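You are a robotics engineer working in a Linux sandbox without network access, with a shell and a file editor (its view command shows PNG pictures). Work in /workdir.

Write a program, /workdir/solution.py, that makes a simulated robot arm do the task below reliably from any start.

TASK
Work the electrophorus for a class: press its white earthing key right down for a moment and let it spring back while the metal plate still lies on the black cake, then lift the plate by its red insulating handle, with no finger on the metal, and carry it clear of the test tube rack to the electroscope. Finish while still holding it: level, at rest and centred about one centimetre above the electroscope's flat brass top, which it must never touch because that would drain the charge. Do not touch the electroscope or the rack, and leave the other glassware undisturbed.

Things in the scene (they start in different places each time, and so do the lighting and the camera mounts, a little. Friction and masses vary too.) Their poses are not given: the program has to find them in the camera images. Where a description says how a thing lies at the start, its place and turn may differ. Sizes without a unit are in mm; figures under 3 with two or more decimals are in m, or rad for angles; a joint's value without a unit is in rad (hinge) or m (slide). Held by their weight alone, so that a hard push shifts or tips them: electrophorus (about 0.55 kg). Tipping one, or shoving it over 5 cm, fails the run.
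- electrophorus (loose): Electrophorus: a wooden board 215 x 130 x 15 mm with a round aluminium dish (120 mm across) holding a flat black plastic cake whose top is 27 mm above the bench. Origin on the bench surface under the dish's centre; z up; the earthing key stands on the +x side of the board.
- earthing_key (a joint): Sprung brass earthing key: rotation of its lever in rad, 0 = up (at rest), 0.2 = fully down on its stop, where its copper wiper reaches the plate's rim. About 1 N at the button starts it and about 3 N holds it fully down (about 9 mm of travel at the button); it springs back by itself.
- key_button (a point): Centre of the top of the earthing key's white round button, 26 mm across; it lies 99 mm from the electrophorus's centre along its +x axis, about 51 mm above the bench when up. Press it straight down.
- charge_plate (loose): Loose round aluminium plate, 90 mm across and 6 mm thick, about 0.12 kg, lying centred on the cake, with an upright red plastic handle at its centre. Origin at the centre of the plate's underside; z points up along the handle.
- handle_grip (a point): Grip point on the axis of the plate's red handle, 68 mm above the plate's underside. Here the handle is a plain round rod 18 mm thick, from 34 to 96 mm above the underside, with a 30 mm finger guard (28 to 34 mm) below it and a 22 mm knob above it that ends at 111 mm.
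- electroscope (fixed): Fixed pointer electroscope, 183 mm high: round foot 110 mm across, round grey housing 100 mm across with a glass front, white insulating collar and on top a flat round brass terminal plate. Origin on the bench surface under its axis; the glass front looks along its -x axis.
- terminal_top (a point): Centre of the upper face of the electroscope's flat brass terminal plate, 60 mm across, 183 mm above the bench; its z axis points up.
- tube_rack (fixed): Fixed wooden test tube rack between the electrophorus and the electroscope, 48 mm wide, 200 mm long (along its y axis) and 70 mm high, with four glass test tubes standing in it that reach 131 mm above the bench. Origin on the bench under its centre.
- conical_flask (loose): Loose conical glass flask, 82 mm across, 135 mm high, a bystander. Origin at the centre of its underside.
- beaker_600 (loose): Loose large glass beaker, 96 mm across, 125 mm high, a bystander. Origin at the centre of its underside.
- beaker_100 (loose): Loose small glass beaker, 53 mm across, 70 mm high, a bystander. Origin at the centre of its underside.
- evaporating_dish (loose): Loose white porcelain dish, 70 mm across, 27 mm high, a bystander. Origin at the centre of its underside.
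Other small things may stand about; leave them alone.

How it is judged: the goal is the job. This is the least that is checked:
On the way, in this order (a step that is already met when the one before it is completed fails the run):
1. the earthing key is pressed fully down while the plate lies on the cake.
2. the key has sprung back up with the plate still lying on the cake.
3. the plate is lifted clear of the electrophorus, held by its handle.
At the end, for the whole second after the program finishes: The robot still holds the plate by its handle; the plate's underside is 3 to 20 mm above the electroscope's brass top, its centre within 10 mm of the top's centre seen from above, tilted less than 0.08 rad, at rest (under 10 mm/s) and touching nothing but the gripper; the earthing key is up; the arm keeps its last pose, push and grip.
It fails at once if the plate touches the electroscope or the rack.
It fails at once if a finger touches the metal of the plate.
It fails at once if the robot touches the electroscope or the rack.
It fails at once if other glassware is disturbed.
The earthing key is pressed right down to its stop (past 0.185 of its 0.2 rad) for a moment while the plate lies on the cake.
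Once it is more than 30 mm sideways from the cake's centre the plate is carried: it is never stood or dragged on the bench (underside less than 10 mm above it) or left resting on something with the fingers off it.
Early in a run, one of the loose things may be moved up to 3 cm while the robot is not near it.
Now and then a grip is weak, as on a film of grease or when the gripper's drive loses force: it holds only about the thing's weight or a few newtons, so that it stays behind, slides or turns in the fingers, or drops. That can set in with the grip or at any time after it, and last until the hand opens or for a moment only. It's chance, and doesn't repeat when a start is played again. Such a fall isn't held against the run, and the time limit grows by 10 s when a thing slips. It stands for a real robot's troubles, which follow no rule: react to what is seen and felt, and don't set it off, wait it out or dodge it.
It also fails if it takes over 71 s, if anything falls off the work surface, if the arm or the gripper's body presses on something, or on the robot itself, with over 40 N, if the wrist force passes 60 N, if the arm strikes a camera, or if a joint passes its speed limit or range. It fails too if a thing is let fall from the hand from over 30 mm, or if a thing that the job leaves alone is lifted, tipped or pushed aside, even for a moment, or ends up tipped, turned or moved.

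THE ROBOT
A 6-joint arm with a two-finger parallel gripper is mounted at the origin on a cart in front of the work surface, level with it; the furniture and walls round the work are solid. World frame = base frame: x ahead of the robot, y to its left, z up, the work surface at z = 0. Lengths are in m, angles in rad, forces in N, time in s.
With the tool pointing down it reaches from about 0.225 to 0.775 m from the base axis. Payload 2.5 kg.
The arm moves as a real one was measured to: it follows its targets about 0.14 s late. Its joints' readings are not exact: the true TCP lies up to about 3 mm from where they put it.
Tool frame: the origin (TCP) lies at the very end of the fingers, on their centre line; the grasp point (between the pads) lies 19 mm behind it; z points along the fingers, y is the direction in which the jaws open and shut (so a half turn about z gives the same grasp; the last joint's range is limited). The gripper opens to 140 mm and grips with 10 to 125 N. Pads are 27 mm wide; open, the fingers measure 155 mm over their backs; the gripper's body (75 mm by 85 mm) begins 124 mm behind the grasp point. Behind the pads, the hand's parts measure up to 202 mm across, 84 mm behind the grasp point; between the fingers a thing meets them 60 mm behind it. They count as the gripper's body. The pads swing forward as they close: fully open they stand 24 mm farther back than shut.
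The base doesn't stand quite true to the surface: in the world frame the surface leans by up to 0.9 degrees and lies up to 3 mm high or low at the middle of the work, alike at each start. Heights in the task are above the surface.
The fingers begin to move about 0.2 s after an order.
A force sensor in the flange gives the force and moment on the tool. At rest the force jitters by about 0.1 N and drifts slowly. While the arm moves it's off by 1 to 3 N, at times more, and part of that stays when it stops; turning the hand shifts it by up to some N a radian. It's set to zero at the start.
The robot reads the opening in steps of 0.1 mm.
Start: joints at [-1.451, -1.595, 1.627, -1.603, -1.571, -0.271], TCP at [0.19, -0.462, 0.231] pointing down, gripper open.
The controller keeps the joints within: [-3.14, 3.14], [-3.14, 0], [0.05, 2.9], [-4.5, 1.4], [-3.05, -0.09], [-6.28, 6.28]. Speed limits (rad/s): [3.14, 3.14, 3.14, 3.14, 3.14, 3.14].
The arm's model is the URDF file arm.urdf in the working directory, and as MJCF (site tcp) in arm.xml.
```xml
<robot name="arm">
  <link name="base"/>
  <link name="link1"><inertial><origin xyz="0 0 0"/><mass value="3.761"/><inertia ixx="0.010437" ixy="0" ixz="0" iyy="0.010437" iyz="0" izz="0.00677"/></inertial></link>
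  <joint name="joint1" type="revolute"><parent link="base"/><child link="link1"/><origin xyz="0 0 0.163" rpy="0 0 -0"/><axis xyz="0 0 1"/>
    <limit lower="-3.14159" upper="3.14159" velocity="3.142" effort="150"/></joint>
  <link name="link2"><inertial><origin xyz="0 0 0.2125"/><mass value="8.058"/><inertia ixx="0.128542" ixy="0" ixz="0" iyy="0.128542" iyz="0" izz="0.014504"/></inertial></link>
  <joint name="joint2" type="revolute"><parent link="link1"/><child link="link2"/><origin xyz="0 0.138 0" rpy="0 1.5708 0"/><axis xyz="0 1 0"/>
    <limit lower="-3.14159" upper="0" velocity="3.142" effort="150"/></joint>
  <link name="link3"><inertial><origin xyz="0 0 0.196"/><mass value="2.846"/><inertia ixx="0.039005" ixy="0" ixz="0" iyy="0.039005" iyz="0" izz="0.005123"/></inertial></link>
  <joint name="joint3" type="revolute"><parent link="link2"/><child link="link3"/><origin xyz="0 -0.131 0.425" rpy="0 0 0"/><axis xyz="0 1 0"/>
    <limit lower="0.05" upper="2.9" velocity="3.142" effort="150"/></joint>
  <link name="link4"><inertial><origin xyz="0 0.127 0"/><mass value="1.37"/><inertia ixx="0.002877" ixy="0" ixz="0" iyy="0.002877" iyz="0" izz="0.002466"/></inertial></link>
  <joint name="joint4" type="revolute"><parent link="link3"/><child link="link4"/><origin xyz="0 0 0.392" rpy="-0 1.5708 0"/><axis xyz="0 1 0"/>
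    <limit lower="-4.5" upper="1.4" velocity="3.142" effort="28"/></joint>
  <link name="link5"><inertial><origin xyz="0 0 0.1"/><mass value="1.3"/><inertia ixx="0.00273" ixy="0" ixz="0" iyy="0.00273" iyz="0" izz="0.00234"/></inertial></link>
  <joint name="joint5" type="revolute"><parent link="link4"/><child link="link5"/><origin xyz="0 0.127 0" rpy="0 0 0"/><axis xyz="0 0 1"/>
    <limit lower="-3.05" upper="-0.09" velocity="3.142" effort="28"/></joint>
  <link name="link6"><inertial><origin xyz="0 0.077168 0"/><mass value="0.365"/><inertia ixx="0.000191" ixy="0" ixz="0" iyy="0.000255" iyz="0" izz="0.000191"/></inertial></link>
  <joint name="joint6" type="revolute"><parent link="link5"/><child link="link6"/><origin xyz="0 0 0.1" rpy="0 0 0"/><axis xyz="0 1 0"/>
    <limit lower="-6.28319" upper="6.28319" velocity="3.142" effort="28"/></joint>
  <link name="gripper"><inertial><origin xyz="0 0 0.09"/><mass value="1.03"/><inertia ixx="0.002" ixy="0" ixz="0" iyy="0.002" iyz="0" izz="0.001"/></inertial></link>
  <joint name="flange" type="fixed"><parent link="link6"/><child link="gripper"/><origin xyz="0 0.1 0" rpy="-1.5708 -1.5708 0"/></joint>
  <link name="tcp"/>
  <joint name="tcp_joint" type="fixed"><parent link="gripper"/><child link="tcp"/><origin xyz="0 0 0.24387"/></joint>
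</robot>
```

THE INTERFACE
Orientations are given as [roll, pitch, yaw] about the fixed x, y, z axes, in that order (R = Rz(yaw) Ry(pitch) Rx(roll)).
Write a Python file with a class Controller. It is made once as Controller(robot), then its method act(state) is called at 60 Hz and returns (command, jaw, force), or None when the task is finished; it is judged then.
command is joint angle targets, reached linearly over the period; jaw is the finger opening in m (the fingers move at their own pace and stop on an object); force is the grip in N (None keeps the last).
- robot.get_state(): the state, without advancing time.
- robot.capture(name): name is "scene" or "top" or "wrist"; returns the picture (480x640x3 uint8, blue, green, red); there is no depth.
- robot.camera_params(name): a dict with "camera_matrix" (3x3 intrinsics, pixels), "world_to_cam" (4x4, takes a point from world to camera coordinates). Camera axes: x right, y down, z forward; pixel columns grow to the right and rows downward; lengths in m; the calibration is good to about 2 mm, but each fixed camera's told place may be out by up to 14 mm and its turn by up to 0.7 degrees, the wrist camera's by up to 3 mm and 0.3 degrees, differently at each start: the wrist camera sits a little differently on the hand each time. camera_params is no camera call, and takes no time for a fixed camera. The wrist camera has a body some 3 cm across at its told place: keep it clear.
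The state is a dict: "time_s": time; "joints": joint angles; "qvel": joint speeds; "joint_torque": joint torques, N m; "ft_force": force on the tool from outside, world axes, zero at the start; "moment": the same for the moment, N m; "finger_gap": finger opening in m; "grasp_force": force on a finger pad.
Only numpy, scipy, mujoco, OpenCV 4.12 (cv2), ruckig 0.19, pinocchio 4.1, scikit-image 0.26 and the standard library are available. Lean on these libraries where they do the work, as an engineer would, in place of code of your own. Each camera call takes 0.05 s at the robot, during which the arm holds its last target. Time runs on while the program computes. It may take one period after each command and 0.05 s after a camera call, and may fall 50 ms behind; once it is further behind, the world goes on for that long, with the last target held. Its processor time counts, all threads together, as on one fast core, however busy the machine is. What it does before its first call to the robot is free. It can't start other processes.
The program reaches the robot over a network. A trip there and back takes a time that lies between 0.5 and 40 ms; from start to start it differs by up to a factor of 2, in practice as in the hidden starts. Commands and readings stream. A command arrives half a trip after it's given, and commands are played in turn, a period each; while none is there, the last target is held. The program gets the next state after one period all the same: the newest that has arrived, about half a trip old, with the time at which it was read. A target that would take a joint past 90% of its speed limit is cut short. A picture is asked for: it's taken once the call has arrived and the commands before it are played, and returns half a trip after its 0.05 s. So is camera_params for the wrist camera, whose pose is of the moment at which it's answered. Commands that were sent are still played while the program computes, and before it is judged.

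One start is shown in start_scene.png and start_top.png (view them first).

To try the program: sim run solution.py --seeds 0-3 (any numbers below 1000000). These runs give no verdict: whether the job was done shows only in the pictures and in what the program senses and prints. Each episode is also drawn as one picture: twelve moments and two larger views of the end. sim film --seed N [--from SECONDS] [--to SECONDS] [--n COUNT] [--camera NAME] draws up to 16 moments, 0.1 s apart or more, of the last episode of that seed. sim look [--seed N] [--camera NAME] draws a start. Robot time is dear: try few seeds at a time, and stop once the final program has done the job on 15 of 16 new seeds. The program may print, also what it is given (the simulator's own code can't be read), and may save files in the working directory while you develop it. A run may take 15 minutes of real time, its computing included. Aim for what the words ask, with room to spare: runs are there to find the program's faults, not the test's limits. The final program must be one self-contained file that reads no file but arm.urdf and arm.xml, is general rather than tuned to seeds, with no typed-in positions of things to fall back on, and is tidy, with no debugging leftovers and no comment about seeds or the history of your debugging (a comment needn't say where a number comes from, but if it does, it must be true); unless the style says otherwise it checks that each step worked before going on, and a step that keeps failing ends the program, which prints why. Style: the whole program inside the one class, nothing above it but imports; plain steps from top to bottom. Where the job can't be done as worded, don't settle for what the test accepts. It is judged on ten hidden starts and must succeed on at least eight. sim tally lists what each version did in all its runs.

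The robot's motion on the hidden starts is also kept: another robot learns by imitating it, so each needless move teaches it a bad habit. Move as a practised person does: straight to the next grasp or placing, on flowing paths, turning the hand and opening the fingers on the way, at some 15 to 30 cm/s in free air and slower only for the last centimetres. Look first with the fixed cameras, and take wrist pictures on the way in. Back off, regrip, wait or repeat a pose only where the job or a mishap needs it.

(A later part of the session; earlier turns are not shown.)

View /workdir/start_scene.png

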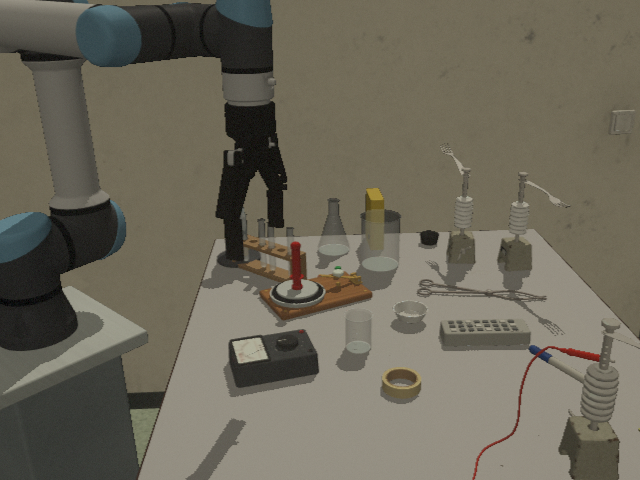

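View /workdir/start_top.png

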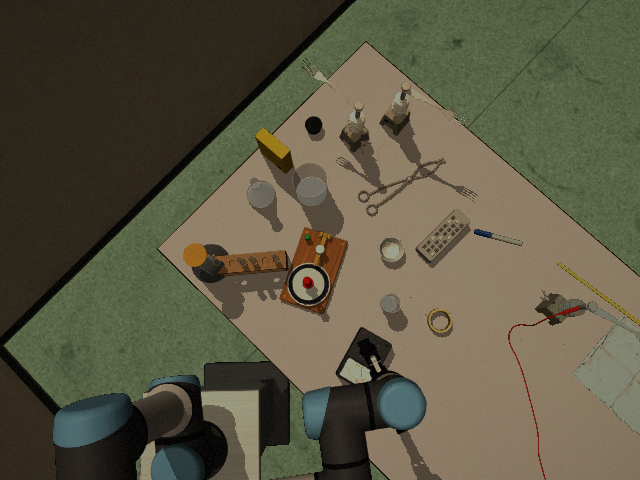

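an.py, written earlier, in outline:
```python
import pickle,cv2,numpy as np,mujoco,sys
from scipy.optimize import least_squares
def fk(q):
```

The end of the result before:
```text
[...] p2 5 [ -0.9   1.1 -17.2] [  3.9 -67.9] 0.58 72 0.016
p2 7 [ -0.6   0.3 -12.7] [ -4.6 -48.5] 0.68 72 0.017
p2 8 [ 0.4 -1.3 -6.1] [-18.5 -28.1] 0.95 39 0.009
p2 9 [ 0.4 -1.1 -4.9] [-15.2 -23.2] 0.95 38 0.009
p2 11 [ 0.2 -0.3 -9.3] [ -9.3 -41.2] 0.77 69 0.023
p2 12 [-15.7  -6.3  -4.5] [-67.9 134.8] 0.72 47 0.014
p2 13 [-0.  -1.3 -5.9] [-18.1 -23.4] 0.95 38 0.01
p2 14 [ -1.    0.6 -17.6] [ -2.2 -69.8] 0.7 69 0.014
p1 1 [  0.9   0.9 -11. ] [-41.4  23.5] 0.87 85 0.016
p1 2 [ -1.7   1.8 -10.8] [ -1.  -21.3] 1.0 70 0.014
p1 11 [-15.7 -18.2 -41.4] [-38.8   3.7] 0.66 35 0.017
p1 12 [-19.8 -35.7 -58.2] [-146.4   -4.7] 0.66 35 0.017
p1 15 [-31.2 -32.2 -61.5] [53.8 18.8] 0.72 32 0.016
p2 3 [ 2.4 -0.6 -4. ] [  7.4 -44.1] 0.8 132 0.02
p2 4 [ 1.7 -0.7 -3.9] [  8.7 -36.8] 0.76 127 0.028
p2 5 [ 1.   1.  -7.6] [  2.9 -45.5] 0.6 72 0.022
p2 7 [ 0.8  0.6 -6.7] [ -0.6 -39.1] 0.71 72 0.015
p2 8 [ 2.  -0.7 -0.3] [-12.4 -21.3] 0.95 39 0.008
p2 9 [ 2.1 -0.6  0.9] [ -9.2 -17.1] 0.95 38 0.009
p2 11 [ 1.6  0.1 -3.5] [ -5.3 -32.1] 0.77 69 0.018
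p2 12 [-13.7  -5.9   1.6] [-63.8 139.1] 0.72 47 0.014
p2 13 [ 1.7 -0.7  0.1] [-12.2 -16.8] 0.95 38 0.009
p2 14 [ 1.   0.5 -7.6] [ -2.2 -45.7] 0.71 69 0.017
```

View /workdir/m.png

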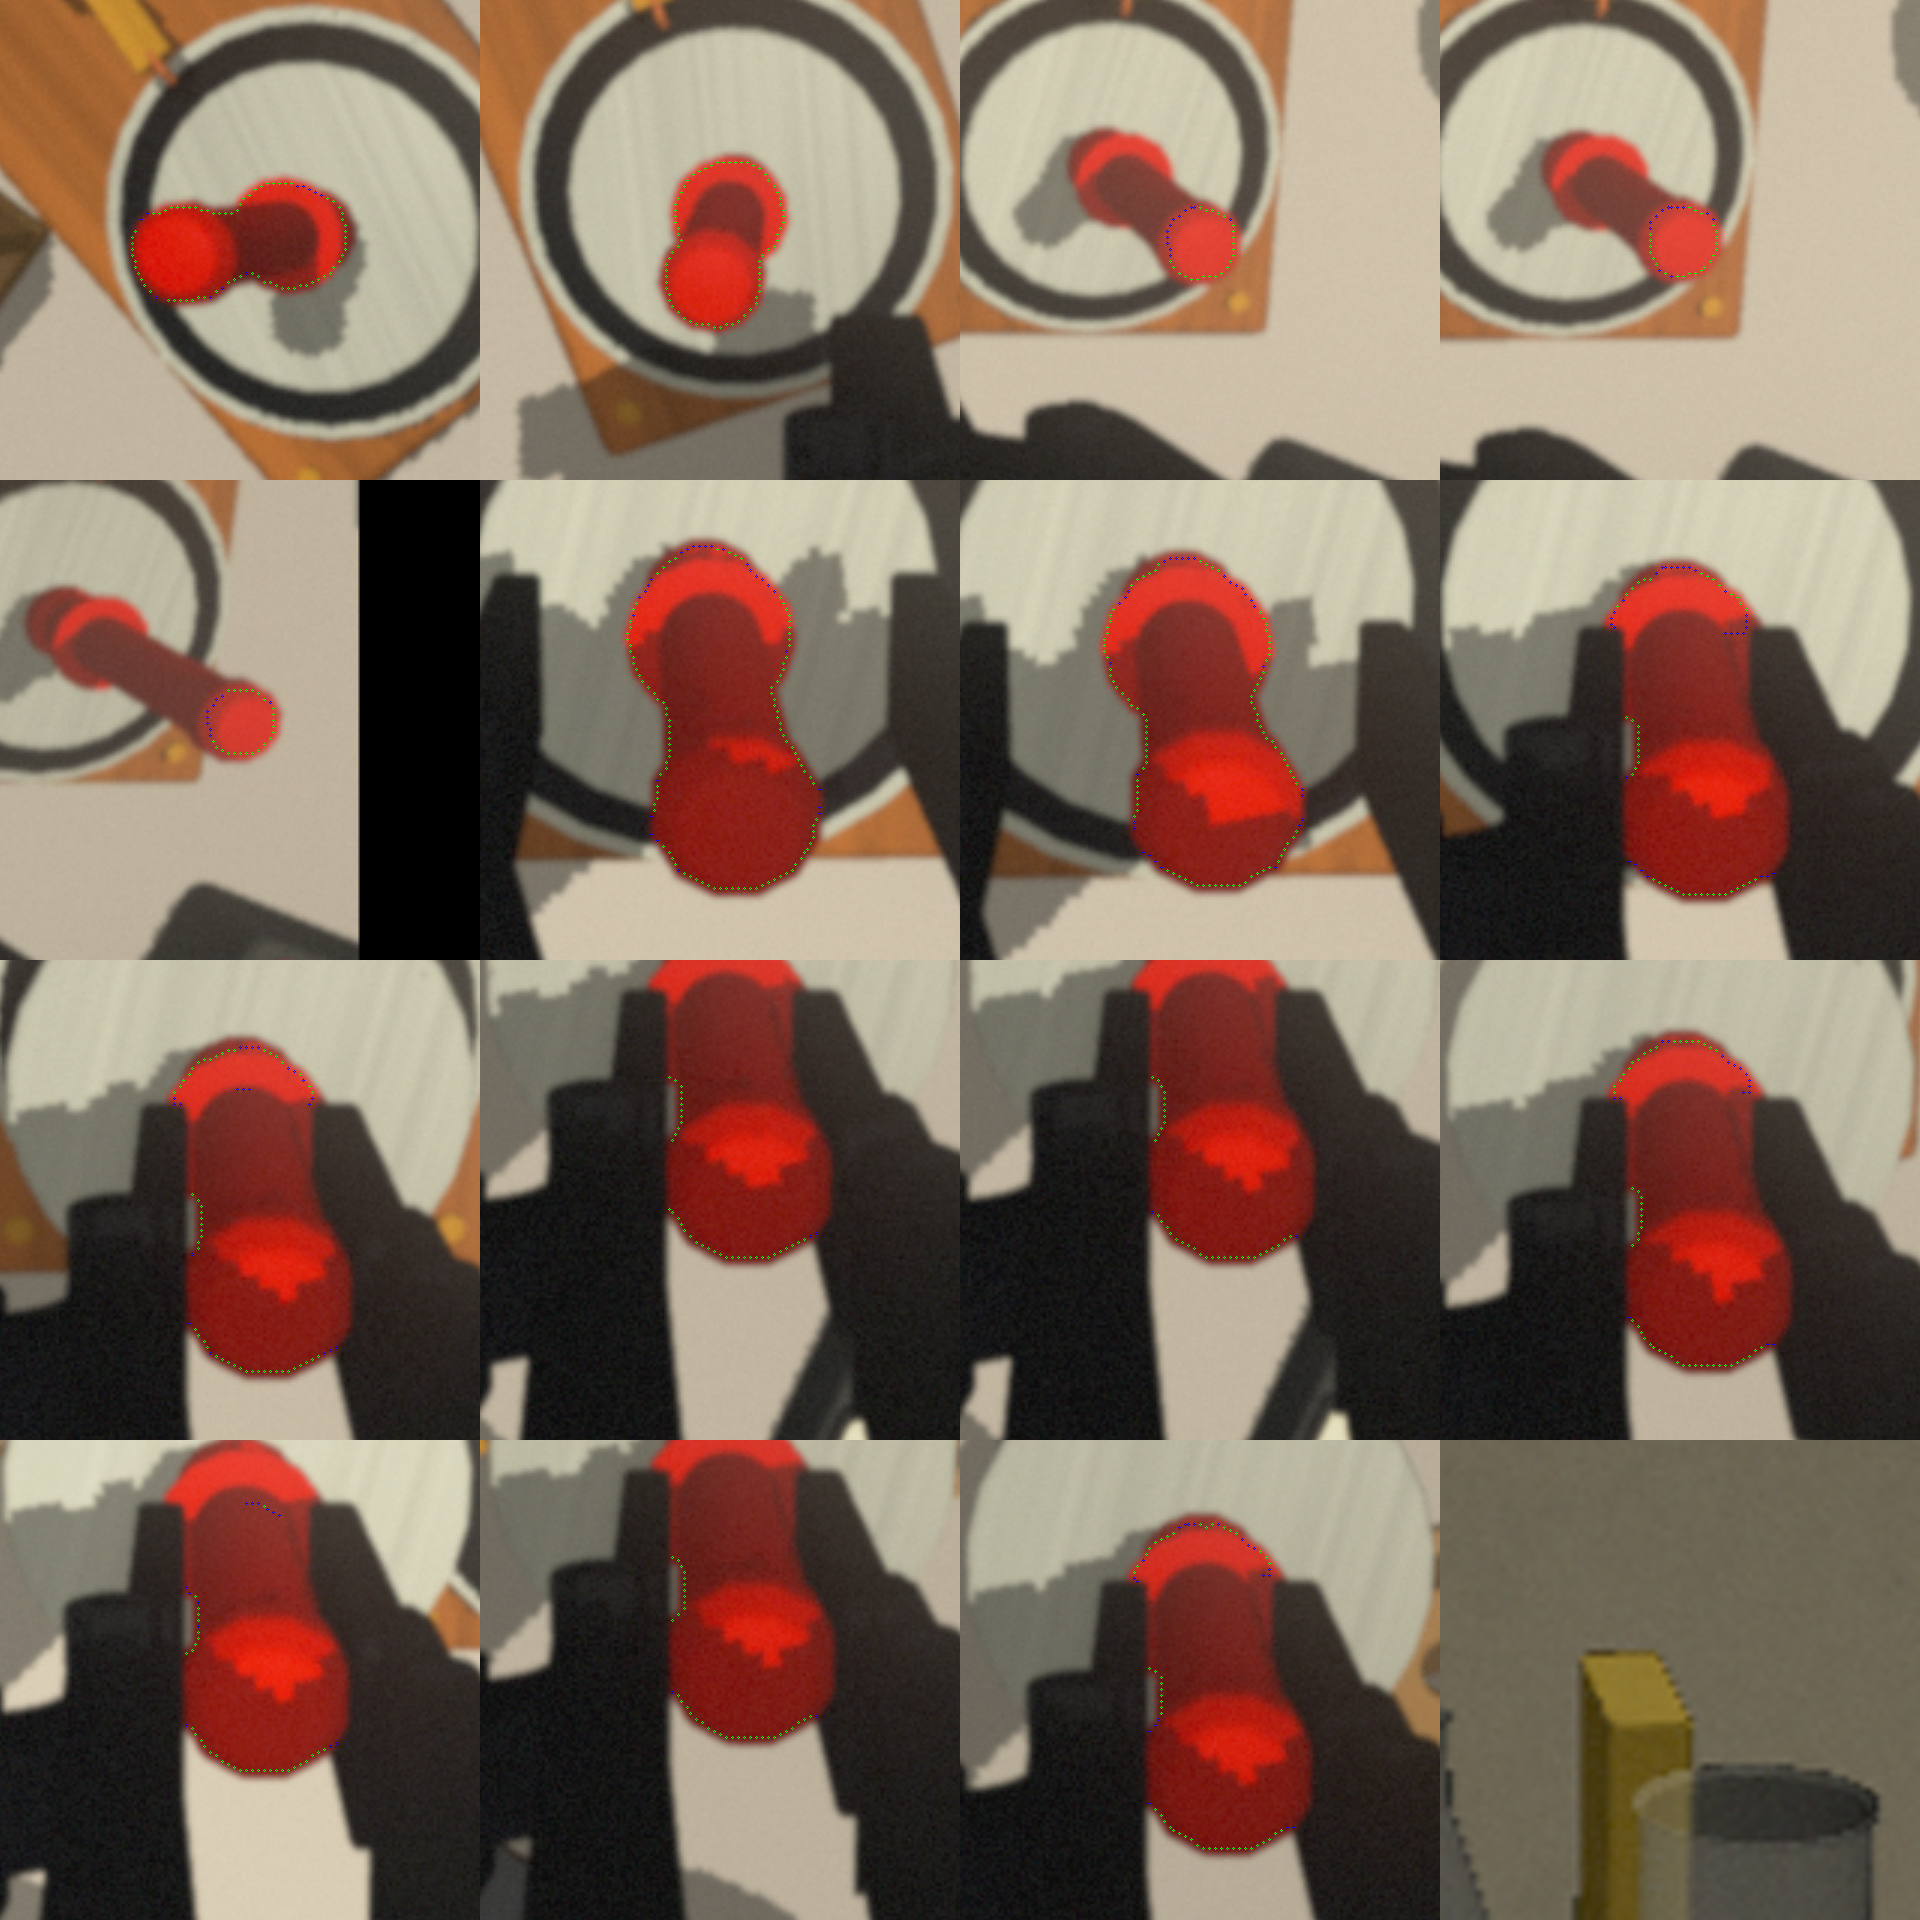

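```bash
cd /workdir; cat > an2.py <<'E'
from an import *
import time
from skimage.measure import find_contours
from scipy.spatial.transform import Rotation
def prof(foot,kc,kh):
    a=np.linspace(-.6,1.45,12)
    return np.array([(h,9) for h in np.linspace(18,96,27)]+[(6,foot),(9,foot),(12,foot),(28,15),(31,15),(34,15)]+list(zip(kc+kh*np.sin(a),11*np.cos(a))))/1e3
def outline(im,K,T):
    f=cv2.GaussianBlur(im,(3,3),0).astype('f4'); b,gr,r=cv2.split(f)
    mk=(r-gr-2*np.maximum(gr-b,0)>10+.15*r).astype('u1')
    c=max(cv2.findContours(mk,0,1)[0],key=cv2.contourArea)[::2,0]
    c=c[cv2.dilate(gr,np.ones((7,7)))[c[:,1],c[:,0]]>gr[c[:,1],c[:,0]]+15]
    return np.tile(T[:3,3],(len(c),1)),np.c_[c,np.ones(len(c))]@(T[:3,:3]@np.linalg.inv(K)).T
def handle(O,rays,g):
    def res(x):
        R=Rotation.from_rotvec([x[3],x[4],0]).as_matrix(); o=(O-x[:3])@R; d=rays@R
        t=(PROF[:,0]-o[:,2:])/d[:,2:]
        return ((np.linalg.norm(o[:,None,:2]+t[...,None]*d[:,None,:2],axis=2)-PROF[:,1])).min(1)*1e3
    s=least_squares(res,[*g,0,0],loss='soft_l1',f_scale=.3,x_scale=[1,1,1,20,20],max_nfev=20)
    return s
for P in ((12,100,11),(12,103,8)):
 PROF=prof(*P);print(P)
 for fn,ks in(('p1',[1,2,11,12,15]),('p2',[3,4,5,7,8,9,11,12,13,14])):
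  o=pickle.load(open(f'd/{fn}.pkl','rb'));A=[]
  for k in ks:
    p=o['pics'][k]; w=1-.05/(p['b']['time_s']-p['a']['time_s']); H=fk(p['a']['joints']*(1-w)+w*p['b']['joints'])
    g=H[:3,3]-[0,0,.048] if fn=='p2' and k>4 else np.array([.4286,-.384,.027])
    t=time.time();A.append(outline(p['im'],o['K'],H@o['X']));s=handle(*A[-1],g); print(fn,k,(s.x[:3]-g)*1e3,s.x[3:]*1e3,np.median(abs(s.fun)).round(2),len(s.fun),round(time.time()-t,3))
    if fn=='p1' and len(A)>1:
        s=handle(*map(np.vstack,zip(*A[-2:])),g+[.03,-.02,-.02]);print('   two',(s.x[:3]-g)*1e3,s.x[3:]*1e3)
E
python3 an2.py
```

```text
(12, 100, 11)
p1 1 [  4.    5.6 -20.4] [-22.9  14.2] 0.28 88 0.029
p1 2 [ -2.8   3.  -18.4] [ -2. -24.] 0.17 74 0.016
   two [-0.2  1.2  4.8] [21. -5.]
p1 11 [ -9.6  -9.1 -37.8] [ 40.1 -45.3] 0.43 77 0.018
   two [-1.6  0.1  2.6] [11.2  5.7]
p1 12 [-10.5 -10.8 -44. ] [ 49.3 -49.6] 0.37 78 0.014
   two [ -9.5  -9.6 -36.4] [ 33.7 -38.8]
p1 15 [-18.5 -24.  -56. ] [109.7 -87.8] 0.48 99 0.022
   two [-3.  -2.9 -2.6] [1.  1.1]
p2 3 [-0.7 -0.6 -6.7] [  8.  -24.6] 0.22 137 0.021
p2 4 [-0.6 -0.6 -5.7] [  9.7 -21.3] 0.21 131 0.017
p2 5 [-1.   0.6 -8.5] [ -1.4 -28.3] 0.18 74 0.011
p2 7 [-0.9  0.6 -7.2] [ -0.2 -22.5] 0.16 77 0.01
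p2 8 [-0.8  0.6 -7.5] [ -1.7 -25.5] 0.16 75 0.012
p2 9 [-0.9  0.6 -7.8] [ -1.1 -25.8] 0.15 75 0.012
p2 11 [-0.8  0.6 -7.2] [  0.9 -24.1] 0.15 76 0.01
p2 12 [-0.6  0.6 -5.6] [  0.9 -19.4] 0.18 78 0.01
p2 13 [-0.9  0.6 -7.1] [ -0.3 -23. ] 0.17 74 0.011
p2 14 [-1.   0.5 -8.2] [ -1.3 -26.5] 0.15 76 0.011
(12, 103, 8)
p1 1 [  4.2   5.8 -21.1] [-15.3   8.5] 0.3 88 0.015
p1 2 [ -3.    3.3 -19.6] [  2.8 -19.5] 0.16 74 0.015
   two [-0.3  1.5  2.9] [24.4 -3.7]
p1 11 [ -9.7  -9.2 -37.9] [ 32.6 -36.5] 0.4 77 0.016
   two [-1.8  0.2  0.6] [13.   8.5]
p1 12 [-10.5 -10.8 -43.6] [ 40.2 -40.5] 0.38 78 0.017
   two [-4.2 -3.9 -9.7] [ 1.6 -1.6]
p1 15 [-18.2 -23.6 -54.5] [ 93.9 -75.2] 0.45 99 0.02
   two [ -2.9  -2.8 -11.4] [ 194.6 -153.3]
p2 3 [-1.1 -0.6 -7.9] [  7.9 -16.4] 0.2 137 0.021
p2 4 [-0.9 -0.6 -6.7] [  9.4 -13.4] 0.2 131 0.017
p2 5 [ -1.4   0.6 -10.2] [ -0.9 -22.7] 0.19 74 0.014
p2 7 [-1.3  0.7 -8.9] [  0.3 -16.7] 0.16 77 0.012
p2 8 [-1.1  0.6 -8.6] [ -0.5 -17.8] 0.15 75 0.013
p2 9 [-1.2  0.6 -9. ] [ -0.1 -18.2] 0.14 75 0.014
p2 11 [-1.3  0.7 -9.4] [  1.4 -19.9] 0.14 76 0.012
p2 12 [-1.   0.7 -7.5] [  1.3 -14.2] 0.17 78 0.013
p2 13 [-1.2  0.6 -8.5] [  0.5 -16. ] 0.17 74 0.016
p2 14 [ -1.4   0.6 -10. ] [ -0.7 -21.1] 0.14 76 0.014
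```

```bash
cd /workdir; cat > solution.py <<'E'
import cv2
import mujoco
import numpy as np
import ruckig
from scipy.optimize import least_squares
from scipy.spatial.transform import Rotation


class Controller:
    """Earths the electrophorus's plate, then holds it just above the electroscope.

    The steps are generators that yield once per control period; job() lists them in order.
    A pose is [x, y, z, lean about x, lean about y]; the hand's has its yaw as a sixth entry.
    """

    # The apparatus (m)
    CAKE_TOP = 0.027
    PLATE_RADIUS = 0.045
    PLATE_THICKNESS = 0.006
    GUARD_RADIUS = 0.015
    GRIP_POINT = 0.068
    BUTTON_RADIUS = 0.013
    BUTTON_TOP = 0.051
    BUTTON_OFFSET = 0.099
    KEY_TRAVEL = 0.009
    TERMINAL_RADIUS = 0.030
    TERMINAL_TOP = 0.183
    TUBE_TOP = 0.131

    # The robot (s, m)
    PERIOD = 1 / 60
    CAMERA_TIME = 0.05
    REACH = (0.225, 0.775)
    TIPS_ABOVE_PLATE = GRIP_POINT - 0.019

    # How the job is done (m, m/s, N)
    OVER_HANDLE = 0.175
    CARRY_HEIGHT = TERMINAL_TOP + 0.035
    FINAL_GAP = 0.011
    OPENING = 0.055
    FAST, SLOW, PRESS, CREEP = 0.24, 0.06, 0.025, 0.008
    GRIP, FIRM_GRIP = 40.0, 80.0
    TRIES = 4

    class Failed(Exception):
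        """A step cannot be done."""

    class Slipped(Exception):
        """The plate has moved in the fingers, or the grip has gone slack."""

    def __init__(self, robot):
        self.robot = robot
        self.model = mujoco.MjModel.from_xml_path("arm.xml")
        self.data = mujoco.MjData(self.model)
        self.site = self.model.site("tcp").id

        self.state = robot.get_state()
        self.joints = np.array(self.state["joints"])
        tool = self.tool_frame(self.joints)
        wrist = robot.camera_params("wrist")
        self.wrist_projection = wrist["camera_matrix"] @ (wrist["world_to_cam"] @ tool)[:3]

        # The height runs on its own clock, so that rising and travelling blend into curves.
        self.pose = np.array([*tool[:3, 3], 0, 0, np.arctan2(tool[1, 0], tool[0, 0])])
        self.planner = ruckig.Ruckig(6, self.PERIOD)
        self.motion = ruckig.InputParameter(6)
        self.planned = ruckig.OutputParameter(6)
        self.motion.current_position = self.pose.tolist()
        self.motion.max_acceleration = [0.7, 0.7, 0.7, 2.0, 2.0, 3.0]
        self.motion.max_jerk = [5.0, 5.0, 5.0, 15.0, 15.0, 20.0]
        together, apart = ruckig.Synchronization.Phase, ruckig.Synchronization.No
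        self.motion.per_dof_synchronization = [together] * 2 + [apart] + [together] * 3
        self.goal = self.pose.copy()
        self.aim()

        self.jaw, self.force = 0.0, self.GRIP
        self.steps = self.job()

    def act(self, state):
        self.state = state
        try:
            next(self.steps)
        except StopIteration:
            return None
        self.arrived = self.planner.update(self.motion, self.planned) == ruckig.Result.Finished
        self.planned.pass_to_input(self.motion)
        self.pose = np.array(self.planned.new_position)
        self.joints = self.solve_joints(self.pose)
        return self.joints, self.jaw, self.force

    # ------------------------------------------------------------------ the job

    def job(self):
        try:
            yield from self.survey()
            yield from self.approach_key()
            yield from self.press_key()
            yield from self.reach_handle()
            yield from self.grip_handle()
            for _ in range(self.TRIES):
                try:
                    yield from self.lift_plate()
                    yield from self.carry_plate()
                    yield from self.present_plate()
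                    print("Done: the plate is held above the electroscope.")
                    return
                except self.Slipped as slip:
                    print(f"Slip: {slip}.")
                    yield from self.recover()
            raise self.Failed("the plate keeps slipping")
        except self.Failed as failure:
            print(f"Stopped: {failure}.")
            self.brake()
            yield from self.until()

    def survey(self):
        """Find the plate, the key and the brass top roughly, with the top camera."""
        def find(view):
            handle = self.find_handle(view, (0, 0), self.REACH)
            brass = self.find_disc(view, self.yellowness, self.TERMINAL_RADIUS, self.TERMINAL_TOP,
                                   (0, 0), self.REACH)
            if handle is None or brass is None:
                return False
            self.terminal = brass[0]
            return self.find_plate(view, handle, 0.03) and self.find_button(view)

        yield from self.look("top", find, "the electrophorus and the electroscope")

    def approach_key(self):
        """Pass over the handle while the fingers shut, and curve down to just above the button."""
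        self.aim(xy=self.button, z=self.OVER_HANDLE, yaw=self.key_heading())
        yield from self.until(lambda: self.distance_to(self.button) < 0.13)
        rough = self.plate
        yield from self.look(
            "wrist", lambda view: self.find_plate(view, rough, 0.07) and self.find_button(view),
            "the plate and the key")
        self.cake = self.plate

        self.aim(xy=self.button, yaw=self.key_heading())
        yield from self.until(lambda: self.distance_to(self.button) < 0.06)
        self.aim(z=self.BUTTON_TOP + 0.009)
        yield from self.until(lambda: self.pose[2] < self.goal[2] + 0.003)
        yield from self.look("wrist", self.find_button, "the key")
        self.button_rest_level = self.button_level
        self.aim(xy=self.button)
        yield from self.until(lambda: self.distance_to(self.button) < 0.003)

    def press_key(self):
        """Feel for the button, push it onto its stop and keep it there for a moment."""
        readings = []

        def touching():
            readings.append(self.state["ft_force"][2])
            return self.state["grasp_force"] > 0.4 or push() > 3.0

        def push():
            return self.state["ft_force"][2] - np.median(readings)

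        lowest = self.BUTTON_TOP - self.KEY_TRAVEL - 0.012
        self.aim(z=lowest, climb=self.PRESS)
        yield from self.until(touching)
        self.aim(z=self.tcp()[2] - self.KEY_TRAVEL, climb=self.PRESS)
        yield from self.until(lambda: self.pose[2] < self.goal[2] + 0.002 or push() > 6.0)

        # The spring gives about 3 N, so a lasting push of over twice that rests on the stop.
        for _ in range(self.TRIES):
            self.aim(z=lowest, climb=self.CREEP)
            yield from self.until(lambda: push() > 6.5)
            self.aim(z=self.pose[2], climb=self.CREEP)
            yield from self.pause(0.25)
            if push() > 6.5:
                self.cake_z = self.tcp()[2] + self.KEY_TRAVEL - self.BUTTON_TOP + self.CAKE_TOP
                return
        raise self.Failed("the key's stop was not felt")

    def reach_handle(self):
        """Let the key up, slide the opening fingers round the handle and see that the key is up."""
        def key_is_up(view):
            return (self.find_plate(view, self.plate, 0.02) and self.find_button(view)
                    and self.button_level > self.button_rest_level - 0.6 * self.KEY_TRAVEL)

        released = self.pose[2] + self.KEY_TRAVEL
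        self.aim(z=self.cake_z + self.TIPS_ABOVE_PLATE)
        yield from self.until(lambda: self.pose[2] > released)
        self.jaw = self.OPENING
        self.aim(xy=self.plate)
        yield from self.until(lambda: self.distance_to(self.plate) < 0.002)
        yield from self.look("wrist", key_is_up, "the key back up and the plate on the cake")
        self.aim(xy=self.plate)

    def grip_handle(self):
        """Close on the handle and note how it feels and looks in the fingers."""
        def sits_in_fingers(view):
            seen = self.fit_held_plate(view)
            if seen is None:
                return False
            # Height and lean are known here, so what the fit adds to them is its own bias.
            self.held = np.array([*seen[:2], -self.TIPS_ABOVE_PLATE, 0, 0])
            self.fit_bias = seen - self.held
            return True

        yield from self.until(lambda: np.linalg.norm((self.goal - self.pose)[:3]) < 0.002)
        for _ in range(self.TRIES):
            self.jaw, self.force = 0.0, self.GRIP
            yield from self.pause(1.0, self.gripping)
            yield from self.pause(0.05)
            if self.gripping():
                yield from self.look("wrist", sits_in_fingers, "the handle between the fingers")
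                self.held_gap = self.state["finger_gap"]
                return
            print("The grip did not take.")
            yield from self.release()
        raise self.Failed("the fingers get no firm hold of the handle")

    def lift_plate(self):
        """Rise straight up until setting off will take the plate well over the test tubes."""
        self.aim_plate(z=self.CARRY_HEIGHT)
        yield from self.carry_until(lambda: self.pose[2] + self.held[2] > self.TUBE_TOP - 0.025)

    def carry_plate(self):
        """Cross to the electroscope, sighting its top before the plate hides it."""
        def find(view):
            self.check_held_plate(view)
            brass = self.find_disc(view, self.yellowness, self.TERMINAL_RADIUS, self.TERMINAL_TOP,
                                   self.terminal, (0, 0.05))
            if brass is None:
                return False
            self.terminal, level = brass
            # The bench may lean and the camera errs, so take the mean of the told and seen rises.
            told = self.TERMINAL_TOP - self.CAKE_TOP
            seen = np.clip(level - self.plate_level + self.PLATE_THICKNESS, told - 0.007, told + 0.007)
            self.terminal_z = self.cake_z + (told + seen) / 2
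            return True

        self.aim_plate(xy=self.terminal)
        if self.terminal_z is None:
            yield from self.carry_until(lambda: self.distance_to(self.terminal) < 0.11)
            yield from self.look("wrist", find, "the electroscope's top")
            self.aim_plate(xy=self.terminal)
        yield from self.carry_until(lambda: self.distance_to(self.goal[:2]) < 0.02)

    def present_plate(self):
        """Sink the last centimetres, come to rest and see that the plate still hangs true."""
        self.aim_plate(z=self.terminal_z + self.FINAL_GAP, climb=self.SLOW)
        yield from self.carry_until()
        yield from self.pause(0.5, lambda: self.slipping() or self.at_rest())
        self.check_grip()
        self.check_held_plate(self.picture("wrist"))
        if np.linalg.norm(self.tcp() - self.goal[:3]) > 0.003:
            raise self.Failed("the arm did not reach its place above the electroscope")

    # ------------------------------------------------------------------ mishaps

    def recover(self):
        """Get the plate safely in hand again after a slip."""
        self.brake()
        if self.distance_to(self.cake) > 0.03 and (yield from self.tighten_grip()):
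            return
        discharged = False
        for _ in range(self.TRIES):
            if not self.empty_handed():
                yield from self.put_back()
            if self.empty_handed():
                yield from self.reach_fallen_plate()
                if self.distance_to(self.cake) > 0.012 or np.linalg.norm(self.pose[3:5]) > 0:
                    discharged = True
                    yield from self.grip_handle()
                    continue
            yield from self.release()
            yield from self.look("wrist", lambda view: self.find_plate(view, self.cake, 0.025),
                                 "the plate back on the cake")
            if discharged:
                yield from self.return_to_key()
                yield from self.press_key()
                yield from self.reach_handle()
            self.aim(xy=self.plate, z=self.cake_z + self.TIPS_ABOVE_PLATE, lean=(0, 0))
            yield from self.grip_handle()
            return
        raise self.Failed("the plate keeps falling")

    def tighten_grip(self):
        """Squeeze harder, clear of the electroscope; tell whether the plate then sits still."""
        self.force = self.FIRM_GRIP
        self.aim_plate(z=self.CARRY_HEIGHT + 0.02)
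        poses = []
        for wait in (0.45, 0.25):
            yield from self.pause(wait, self.empty_handed)
            seen = self.fit_held_plate(self.picture("wrist")) if self.gripping() else None
            if seen is None:
                return False
            poses.append(seen - self.fit_bias)
        self.held, self.held_gap = np.mean(poses, axis=0), self.state["finger_gap"]
        return (self.same_pose(*poses) and np.linalg.norm(self.held[3:]) < 0.25
                and self.held[2] > -self.TIPS_ABOVE_PLATE - 0.035)

    def put_back(self):
        """Set the plate down on the cake by feel; stop if it falls on the way."""
        if self.distance_to(self.cake) > 0.03:
            self.aim_plate(z=max(self.CARRY_HEIGHT, self.pose[2] + self.held[2]))
            yield from self.until(lambda: self.empty_handed() or self.pose[2] > self.goal[2] - 0.03)
        self.aim(yaw=self.key_heading())
        self.aim_plate(xy=self.cake)
        yield from self.until(lambda: self.empty_handed() or self.distance_to(self.goal[:2]) < 0.02)

        if not self.empty_handed():
            seen = self.fit_held_plate(self.picture("wrist"))
            if seen is not None:
                self.held = seen - self.fit_bias
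            self.aim_plate(xy=self.cake, z=min(self.cake_z + 0.012, self.pose[2] + self.held[2]))
            yield from self.until(self.empty_handed)
        if not self.empty_handed():
            free = self.state["ft_force"][2]
            self.aim_plate(z=self.cake_z - 0.004, climb=0.6 * self.PRESS)
            yield from self.until(lambda: self.state["ft_force"][2] > free + 4.0)
        self.brake()

    def reach_fallen_plate(self):
        """Look at the fallen plate from two sides and bring the open fingers round its handle."""
        def find(view):
            self.fallen = self.find_handle(view, lost_at, (0, 0.3))
            views.append(view)
            return self.fallen is not None

        print("The plate is out of the hand.")
        lost_at, views = self.tcp()[:2], []
        ahead, left = self.attitude([0, 0, self.pose[5]])[:2, :2].T
        yield from self.release()
        self.aim(z=max(self.pose[2], self.CARRY_HEIGHT + 0.02), lean=(0, 0))
        yield from self.until(lambda: self.pose[2] > self.OVER_HANDLE)
        self.aim(xy=lost_at - 0.09 * ahead)
        yield from self.until()
        yield from self.look("wrist", find, "the fallen plate")
        first = views[-1]
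        side = np.copysign(1, (self.fallen - self.pose[:2]) @ left)
        self.aim(xy=self.fallen - 0.04 * ahead + 0.07 * side * left)
        yield from self.until()
        yield from self.look("wrist", find, "the fallen plate")

        plate = self.fit_plate([first, views[-1]], [*self.fallen, self.CAKE_TOP / 2, 0, 0])
        if plate is None or np.linalg.norm(plate[3:]) > 0.5 or not -0.012 < plate[2] < 0.06:
            raise self.Failed("the plate has fallen so that its handle cannot be taken safely")
        lean = plate[3:] if np.linalg.norm(plate[3:]) > 0.06 else (0, 0)
        axis = self.attitude([*lean, 0])[:, 2]
        tips = plate[:3] + self.TIPS_ABOVE_PLATE * axis
        above = tips + 0.08 * axis
        self.aim(xy=above[:2], lean=lean)
        yield from self.until(lambda: self.distance_to(above[:2]) < 0.01)
        self.aim(z=tips[2], climb=self.FAST / 2)
        yield from self.until(lambda: self.pose[2] < above[2])
        self.aim(xy=tips[:2], climb=self.FAST / 2)
        yield from self.until()

    def return_to_key(self):
        """Slide the fingers off the handle and shut them above the button."""
        self.aim(xy=self.button, lean=(0, 0))
        yield from self.until(lambda: self.distance_to(self.plate) > 0.03)
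        self.jaw = 0.0
        yield from self.until()
        yield from self.pause(1.0, self.empty_handed)
        self.aim(z=self.cake_z - self.CAKE_TOP + self.BUTTON_TOP + 0.009)
        yield from self.until()

    def release(self):
        self.jaw = self.OPENING
        yield from self.pause(1.0, lambda: self.state["finger_gap"] > self.OPENING - 0.005)

    # ------------------------------------------------------------------ the grip

    def empty_handed(self):
        return self.state["finger_gap"] < 0.008

    def gripping(self):
        return 0.014 < self.state["finger_gap"] < 0.026 and self.state["grasp_force"] > self.GRIP / 2

    def slipping(self):
        """The opening changes as the handle's knob slides along the pads."""
        return not self.gripping() or abs(self.state["finger_gap"] - self.held_gap) > 0.00045

    def check_grip(self):
        if self.slipping():
            raise self.Slipped("the fingers felt the grip give")

    def check_held_plate(self, view):
        seen = self.fit_held_plate(view)
        if seen is None or not self.same_pose(seen - self.fit_bias, self.held):
            raise self.Slipped("the handle is seen to have moved in the fingers")

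    @staticmethod
    def same_pose(a, b):
        return np.linalg.norm((a - b)[:3]) < 0.005 and np.linalg.norm((a - b)[3:]) < 0.04

    # ------------------------------------------------------------------ seeing

    def look(self, camera, find, what):
        """Take pictures until find(view) succeeds."""
        for _ in range(self.TRIES):
            if find(self.picture(camera)):
                return
            yield from self.pause(0.1)
        raise self.Failed(f"the {camera} camera does not show {what}")

    def picture(self, camera):
        """A view: the image and the 3x4 projection from the world at the moment it was taken."""
        before = self.robot.get_state()
        image = self.robot.capture(camera).astype(np.float32)
        after = self.state = self.robot.get_state()
        if camera != "wrist":
            params = self.robot.camera_params(camera)
            return image, params["camera_matrix"] @ params["world_to_cam"][:3]
        share = self.CAMERA_TIME / max(after["time_s"] - before["time_s"], self.CAMERA_TIME)
        joints = share * before["joints"] + (1 - share) * after["joints"]
        return image, self.wrist_projection @ np.linalg.inv(self.tool_frame(joints))

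    @staticmethod
    def whiteness(image):
        blue, green, red = cv2.split(image)
        return np.minimum(np.minimum(red, green), blue)

    @staticmethod
    def yellowness(image):
        blue, green, red = cv2.split(image)
        return np.minimum(red, green) - blue

    @staticmethod
    def redness(image):
        """Positive on red plastic, lit or shaded; zero on wood, brass and greys."""
        blue, green, red = cv2.split(image)
        return np.maximum(0.85 * red - green - 2 * np.maximum(green - blue, 0) - 10, 0)

    def find_plate(self, view, near, within):
        disc = self.find_disc(view, self.whiteness, self.PLATE_RADIUS,
                              self.CAKE_TOP + self.PLATE_THICKNESS, near, (0, within))
        if disc is not None:
            self.plate, self.plate_level = disc
        return disc is not None

    def find_button(self, view):
        disc = self.find_disc(view, self.whiteness, self.BUTTON_RADIUS, self.BUTTON_TOP, self.plate,
                              (self.BUTTON_OFFSET - 0.02, self.BUTTON_OFFSET + 0.02))
        if disc is not None:
            self.button, self.button_level = disc
        return disc is not None

    def find_handle(self, view, near, span):
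        return next(self.spots(view, self.redness, self.GUARD_RADIUS, self.GRIP_POINT, near, span), None)

    def key_heading(self):
        x, y = self.button - self.plate
        return self.pose[5] + (np.arctan2(y, x) - self.pose[5] + np.pi) % (2 * np.pi) - np.pi

    @staticmethod
    def plane_to_image(projection, z):
        return np.c_[projection[:, :2], projection[:, 2] * z + projection[:, 3]]

    @staticmethod
    def eye(projection):
        return -np.linalg.solve(projection[:, :3], projection[:, 3])

    def spots(self, view, colour, radius, z, near, span):
        """The best few round patches of a colour at height z, span[0] to span[1] away from near."""
        image, projection = view
        half = span[1] + radius + 0.01
        cell = max(radius / 15, half / 250)
        size = int(2 * half / cell)
        grid = np.array([[cell, 0, near[0] - half], [0, cell, near[1] - half], [0, 0, 1]])
        flat = cv2.warpPerspective(colour(image), self.plane_to_image(projection, z) @ grid,
                                   (size, size), flags=cv2.INTER_LINEAR | cv2.WARP_INVERSE_MAP,
                                   borderMode=cv2.BORDER_REPLICATE)
        n = int((radius + 0.01) / cell)
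        beyond = np.hypot(*np.mgrid[-n:n + 1, -n:n + 1]) * cell - radius
        inner, outer = abs(beyond + 0.005) < 0.005, abs(beyond - 0.005) < 0.005
        contrast = cv2.filter2D(flat, -1, inner / inner.sum() - outer / outer.sum())
        offsets = np.arange(size) * cell - half
        away = np.hypot(offsets, offsets[:, None])
        contrast[(away < span[0]) | (away > span[1])] = 0
        for _ in range(3):
            _, best, _, peak = cv2.minMaxLoc(contrast)
            if best < 10:
                return
            yield near + offsets[list(peak)]
            cv2.circle(contrast, peak, n, 0, -1)

    def find_disc(self, view, colour, radius, z, near, span):
        """A level disc's centre at height z and the height that its apparent size gives, or None."""
        image, projection = view
        shade, to_image = colour(image), self.plane_to_image(projection, z)
        depth = self.eye(projection)[2] - z
        pixel = depth / np.linalg.norm(np.cross(projection[0, :3], projection[2, :3]))
        angles = np.linspace(0, 2 * np.pi, 72, endpoint=False)
        spokes = np.c_[np.cos(angles), np.sin(angles)]
        radii = radius + np.linspace(-1, 1, 61) * (0.003 + 1.5 * pixel)

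        for spot in self.spots(view, colour, radius, z, near, span):
            points = spot + spokes[:, None] * radii[:, None]
            pixels = cv2.perspectiveTransform(points, to_image).astype(np.float32)
            profiles = cv2.remap(shade, pixels, None, cv2.INTER_CUBIC, borderMode=cv2.BORDER_REPLICATE)
            fall = -np.gradient(cv2.GaussianBlur(profiles, (15, 1), 3), radii / pixel, axis=1)
            rim = points[np.arange(len(spokes)), fall.argmax(axis=1)][fall.max(axis=1) > 4]
            if len(rim) < 0.4 * len(spokes):
                continue
            fit = least_squares(lambda c: np.linalg.norm(rim - c[:2], axis=1) - c[2], [*spot, radius],
                                loss="cauchy", f_scale=pixel / 2, max_nfev=20)
            on_circle = np.sum(abs(fit.fun) < 0.8 * pixel) / len(spokes)
            if on_circle > 0.4 and abs(fit.x[2] - radius) < 0.05 * radius + pixel:
                return fit.x[:2], z + depth * (1 - radius / fit.x[2])
        return None

    def fit_held_plate(self, view):
        """The plate's pose in the hand: from the TCP, with z up along the fingers."""
        in_hand = view[0], self.wrist_projection @ np.diag([1, -1, -1, 1])
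        return self.fit_plate([in_hand], [0, 0, -self.TIPS_ABOVE_PLATE, 0, 0])

    def fit_plate(self, views, guess):
        """The plate's pose for which the sight lines round the red handle just graze it, or None."""
        knob = np.linspace(-0.6, 1.45, 12)
        heights, radii = np.array(
            [(h, 12) for h in (6, 9, 12)] + [(h, 15) for h in (28, 31, 34)]
            + [(h, 9) for h in range(18, 97, 3)]
            + list(zip(100 + 11 * np.sin(knob), 11 * np.cos(knob)))).T / 1000

        eyes, rays = [], []
        for image, projection in views:
            outline = self.red_outline(image)
            if len(outline) < 20:
                return None
            rays.append(np.c_[outline, np.ones(len(outline))] @ np.linalg.inv(projection[:, :3]).T)
            eyes.append(np.tile(self.eye(projection), (len(outline), 1)))
        eyes, rays = np.vstack(eyes), np.vstack(rays)

        def misses_mm(pose):
            turn = self.attitude([*pose[3:], 0])
            start, along = (eyes - pose[:3]) @ turn, rays @ turn
            steps = (heights - start[:, 2:]) / along[:, 2:]
            crossings = start[:, None, :2] + steps[..., None] * along[:, None, :2]
            return 1000 * (np.linalg.norm(crossings, axis=2) - radii).min(axis=1)

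        fit = least_squares(misses_mm, guess, loss="soft_l1", f_scale=0.3,
                            x_scale=[1, 1, 1, 20, 20], max_nfev=25)
        return fit.x if np.median(abs(fit.fun)) < 1.5 else None

    def red_outline(self, image):
        """Pixels round the largest red patch, leaving out those against the black fingers."""
        image = cv2.GaussianBlur(image, (3, 3), 0)
        red = (self.redness(image) > 0).astype(np.uint8)
        contours, _ = cv2.findContours(red, cv2.RETR_EXTERNAL, cv2.CHAIN_APPROX_NONE)
        if not contours:
            return []
        outline = max(contours, key=cv2.contourArea)[::2, 0]
        green = cv2.extractChannel(image, 1)
        brighter_beside = cv2.dilate(green, np.ones((7, 7), np.uint8)) - green
        return outline[brighter_beside[outline[:, 1], outline[:, 0]] > 15]

    # ------------------------------------------------------------------ moving

    def aim(self, xy=None, z=None, lean=None, yaw=None, climb=FAST):
        """Change parts of the hand's goal; the motion flows on to it from wherever it is."""
        for part, value in ((slice(0, 2), xy), (2, z), (slice(3, 5), lean), (5, yaw)):
            if value is not None:
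                self.goal[part] = value
        way = abs(self.goal - self.pose)[:2] + 1e-9
        speed = self.FAST * way.max() / np.linalg.norm(way)
        self.motion.max_velocity = [speed, speed, climb, 0.6, 0.6, 1.2]
        self.motion.target_position = self.goal.tolist()
        self.arrived = False

    def aim_plate(self, xy=None, z=None, climb=FAST):
        """Aim the hand so that the held plate comes level, with its underside's centre at xy, z."""
        yaw = self.goal[5]
        lean = -self.attitude([0, 0, yaw])[:2, :2] @ self.held[3:]
        offset = self.attitude([*lean, yaw]) @ self.held[:3]
        self.aim(xy=None if xy is None else xy - offset[:2],
                 z=None if z is None else z - offset[2], lean=lean, climb=climb)

    def brake(self):
        velocity = np.array(self.motion.current_velocity)
        self.goal = self.pose + velocity * np.sqrt(abs(velocity) / self.motion.max_jerk)
        self.aim()

    def until(self, done=lambda: False):
        """Move on until done() or until the goal is reached."""
        while not (done() or self.arrived):
            yield

    def carry_until(self, done=lambda: False):
        yield from self.until(lambda: done() or self.slipping())
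        self.check_grip()

    def pause(self, seconds, done=lambda: False):
        for _ in range(round(seconds / self.PERIOD)):
            if done():
                return
            yield

    def distance_to(self, xy):
        return np.linalg.norm(self.pose[:2] - xy)

    def at_rest(self):
        return np.abs(self.state["qvel"]).max() < 0.008

    def tcp(self):
        return self.tool_frame(self.state["joints"])[:3, 3]

    @staticmethod
    def attitude(angles):
        """The rotation for [lean about x, lean about y, yaw]."""
        return (Rotation.from_rotvec([*angles[:2], 0]) * Rotation.from_rotvec([0, 0, angles[2]])).as_matrix()

    def tool_frame(self, joints):
        self.data.qpos[:] = joints
        mujoco.mj_kinematics(self.model, self.data)
        frame = np.eye(4)
        frame[:3, :3] = self.data.site_xmat[self.site].reshape(3, 3)
        frame[:3, 3] = self.data.site_xpos[self.site]
        return frame

    def solve_joints(self, pose):
        wanted = self.attitude(pose[3:]) @ np.diag([1, -1, -1])
        joints, jacobian = self.joints, np.zeros((6, 6))
        for _ in range(3):
            frame = self.tool_frame(joints)
            mujoco.mj_comPos(self.model, self.data)
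            mujoco.mj_jacSite(self.model, self.data, jacobian[:3], jacobian[3:], self.site)
            turn = Rotation.from_matrix(wanted @ frame[:3, :3].T).as_rotvec()
            joints = joints + np.linalg.solve(jacobian, np.r_[pose[:3] - frame[:3, 3], turn])
        return joints
E
sed -i 's/            self.terminal = brass\[0\]/            self.terminal, self.terminal_z = brass[0], None/' solution.py
cat > wrap.txt <<'E'

import pickle, time
np.set_printoptions(precision=1,suppress=True,linewidth=170)
Base=Controller
class Controller(Base):
    def __init__(s,r):
        s.o=dict(log=[],pics=[]); s.tag='%05d'%(abs(r.camera_params('top')['world_to_cam'][0,3])*1e8%1e5); super().__init__(r); s.o['P']=s.wrist_projection; print('log',s.tag)
    def picture(s,c):
        a=s.state; v=super().picture(c); s.o['pics'].append(dict(tag='%.1f'%a['time_s'],im=v[0].astype('u1'),P=v[1],a=a,b=s.state)); return v
    def find_disc(s,v,c,r,*a):
        d=super().find_disc(v,c,r,*a); print('%.2f'%s.state['time_s'],'disc',r,None if d is None else np.r_[d[0],d[1]]*1e3); return d
    def fit_plate(s,*a):
        d=super().fit_plate(*a); print('%.2f'%s.state['time_s'],'fit',None if d is None else d*1e3,'%.1f'%(s.state['finger_gap']*1e3)); return d
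    def meddle(s,c): return c
    def act(s,st):
        c=super().act(st); s.o['log'].append(dict(st,cmd=s.pose,tcp=s.tcp()))
        if c is None:
            print('cake_z',getattr(s,'cake_z',0),'term_z',s.terminal_z,s.tcp()*1e3); s.o['end']=(s.terminal,s.terminal_z); s.picture('scene'); pickle.dump(s.o,open(f'd/{s.tag}.pkl','wb'))
            return None
        return s.meddle(c)
E
cat solution.py wrap.txt > dev.py; sim run dev.py --seeds 0-3
```

```text
seed 0: ran (10.32 s, 0.06 s of it while the program computed)
  peaks (forces smoothed over 0.04 s; joint_speed as a share of its limit): {'wrist_N': 9.18, 'joint_speed': 0.19}
  printed:
    log 70216
    0.07 disc 0.03 [518.8 -23.1 166.8]
    0.07 disc 0.045 [ 422.3 -379.1    7.1]
    0.07 disc 0.013 [ 511.9 -418.1  -41.1]
    1.26 disc 0.045 [ 415.3 -380.1   29.7]
    1.26 disc 0.013 [ 505.  -418.4   48.3]
    2.39 disc 0.013 [ 505.  -420.4   49.1]
    5.04 disc 0.045 [ 417.4 -383.4   31.2]
    5.04 disc 0.013 [ 506.8 -422.    44.3]
    5.67 fit [ -1.7  -1.  -55.7  20.  -30.1] 19.7
    7.67 fit [ -1.6  -0.7 -55.4  22.4 -25. ] 19.7
    7.67 disc 0.03 [506.  -22.2 181.2]
    8.96 fit [ -1.7  -0.8 -56.2  21.  -33.6] 19.7
    Done: the plate is held above the electroscope.
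    cake_z 0.027337687889891344 term_z 0.1833386393345884 [507.8 -22.  243.3]
seed 1: ran (10.36 s, 0.06 s of it while the program computed)
  peaks (forces smoothed over 0.04 s; joint_speed as a share of its limit): {'wrist_N': 12.56, 'joint_speed': 0.19}
  printed:
    log 02414
    0.07 disc 0.03 [561.1 -96.8 164.1]
    0.07 disc 0.045 [ 419.2 -366.3   -5.4]
    0.07 disc 0.013 [ 515.9 -381.7  -85.5]
    1.29 disc 0.045 [ 428.5 -383.8   29.2]
    1.29 disc 0.013 [ 525.4 -399.1   43.9]
    2.49 disc 0.013 [ 526.1 -399.4   46.6]
    5.29 disc 0.045 [ 432.6 -385.    29.2]
    5.29 disc 0.013 [ 529.7 -400.4   42.6]
    5.97 fit [ -3.7   0.6 -59.5   5.3 -33.9] 19.7
    7.72 fit [ -3.3   0.3 -57.8   1.8 -28. ] 19.7
    7.72 disc 0.03 [ 568.9 -113.4  179.9]
    8.98 fit [ -3.4   0.2 -57.9   1.1 -29.4] 19.7
    Done: the plate is held above the electroscope.
    cake_z 0.02741387072785555 term_z 0.18376910830012474 [ 572.4 -114.5  243.7]
seed 2: ran (10.28 s, 0.06 s of it while the program computed)
  peaks (forces smoothed over 0.04 s; joint_speed as a share of its limit): {'wrist_N': 7.87, 'joint_speed': 0.19}
  printed:
    log 38588
    0.07 disc 0.03 [556.3  31.  166.3]
    0.07 disc 0.045 [ 457.3 -304.6   15.6]
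    0.07 disc 0.013 [ 549.3 -339.5  -80.6]
    1.48 disc 0.045 [ 445.3 -309.2   27.7]
    1.48 disc 0.013 [ 536.8 -343.9   46.2]
    2.59 disc 0.013 [ 536.  -345.1   43.7]
    5.18 disc 0.045 [ 446.8 -312.1   29.9]
    5.18 disc 0.013 [ 538.  -347.1   44.5]
    5.78 fit [ -3.   -1.4 -60.   13.  -31.5] 19.7
    7.68 fit [ -3.   -1.2 -59.4  13.2 -30.3] 19.7
    7.68 disc 0.03 [540.7  24.2 178.2]
    8.93 fit [ -2.8  -1.  -58.2  18.7 -30.7] 19.7
    Done: the plate is held above the electroscope.
    cake_z 0.028369877282017553 term_z 0.183536304931603 [544.   24.5 243.5]
seed 3: ran (4.43 s, 0.07 s of it while the program computed)
  peaks (forces smoothed over 0.04 s; joint_speed as a share of its limit): {'wrist_N': 1.63, 'joint_speed': 0.18}
  printed:
    log 16358
    0.07 disc 0.03 [556.4 -28.6 162.2]
    0.07 disc 0.045 [ 408.2 -327.9   -2.6]
    0.07 disc 0.013 [ 507.1 -338.3  -92.6]
    1.31 disc 0.045 [ 407.2 -317.9   31.2]
    1.31 disc 0.013 [ 505.9 -329.    47.9]
    2.48 disc 0.013 None
    2.64 disc 0.013 None
    2.80 disc 0.013 None
    2.96 disc 0.013 None
    Stopped: the wrist camera does not show the key.
    cake_z 0 term_z None [ 505.8 -329.1   60. ]
seed 0 drawn, picture: /workdir/pics/film_7_0.png
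seed 1 drawn, picture: /workdir/pics/film_7_1.png
seed 2 drawn, picture: /workdir/pics/film_7_2.png
seed 3 drawn, picture: /workdir/pics/film_7_3.png
4 run
```

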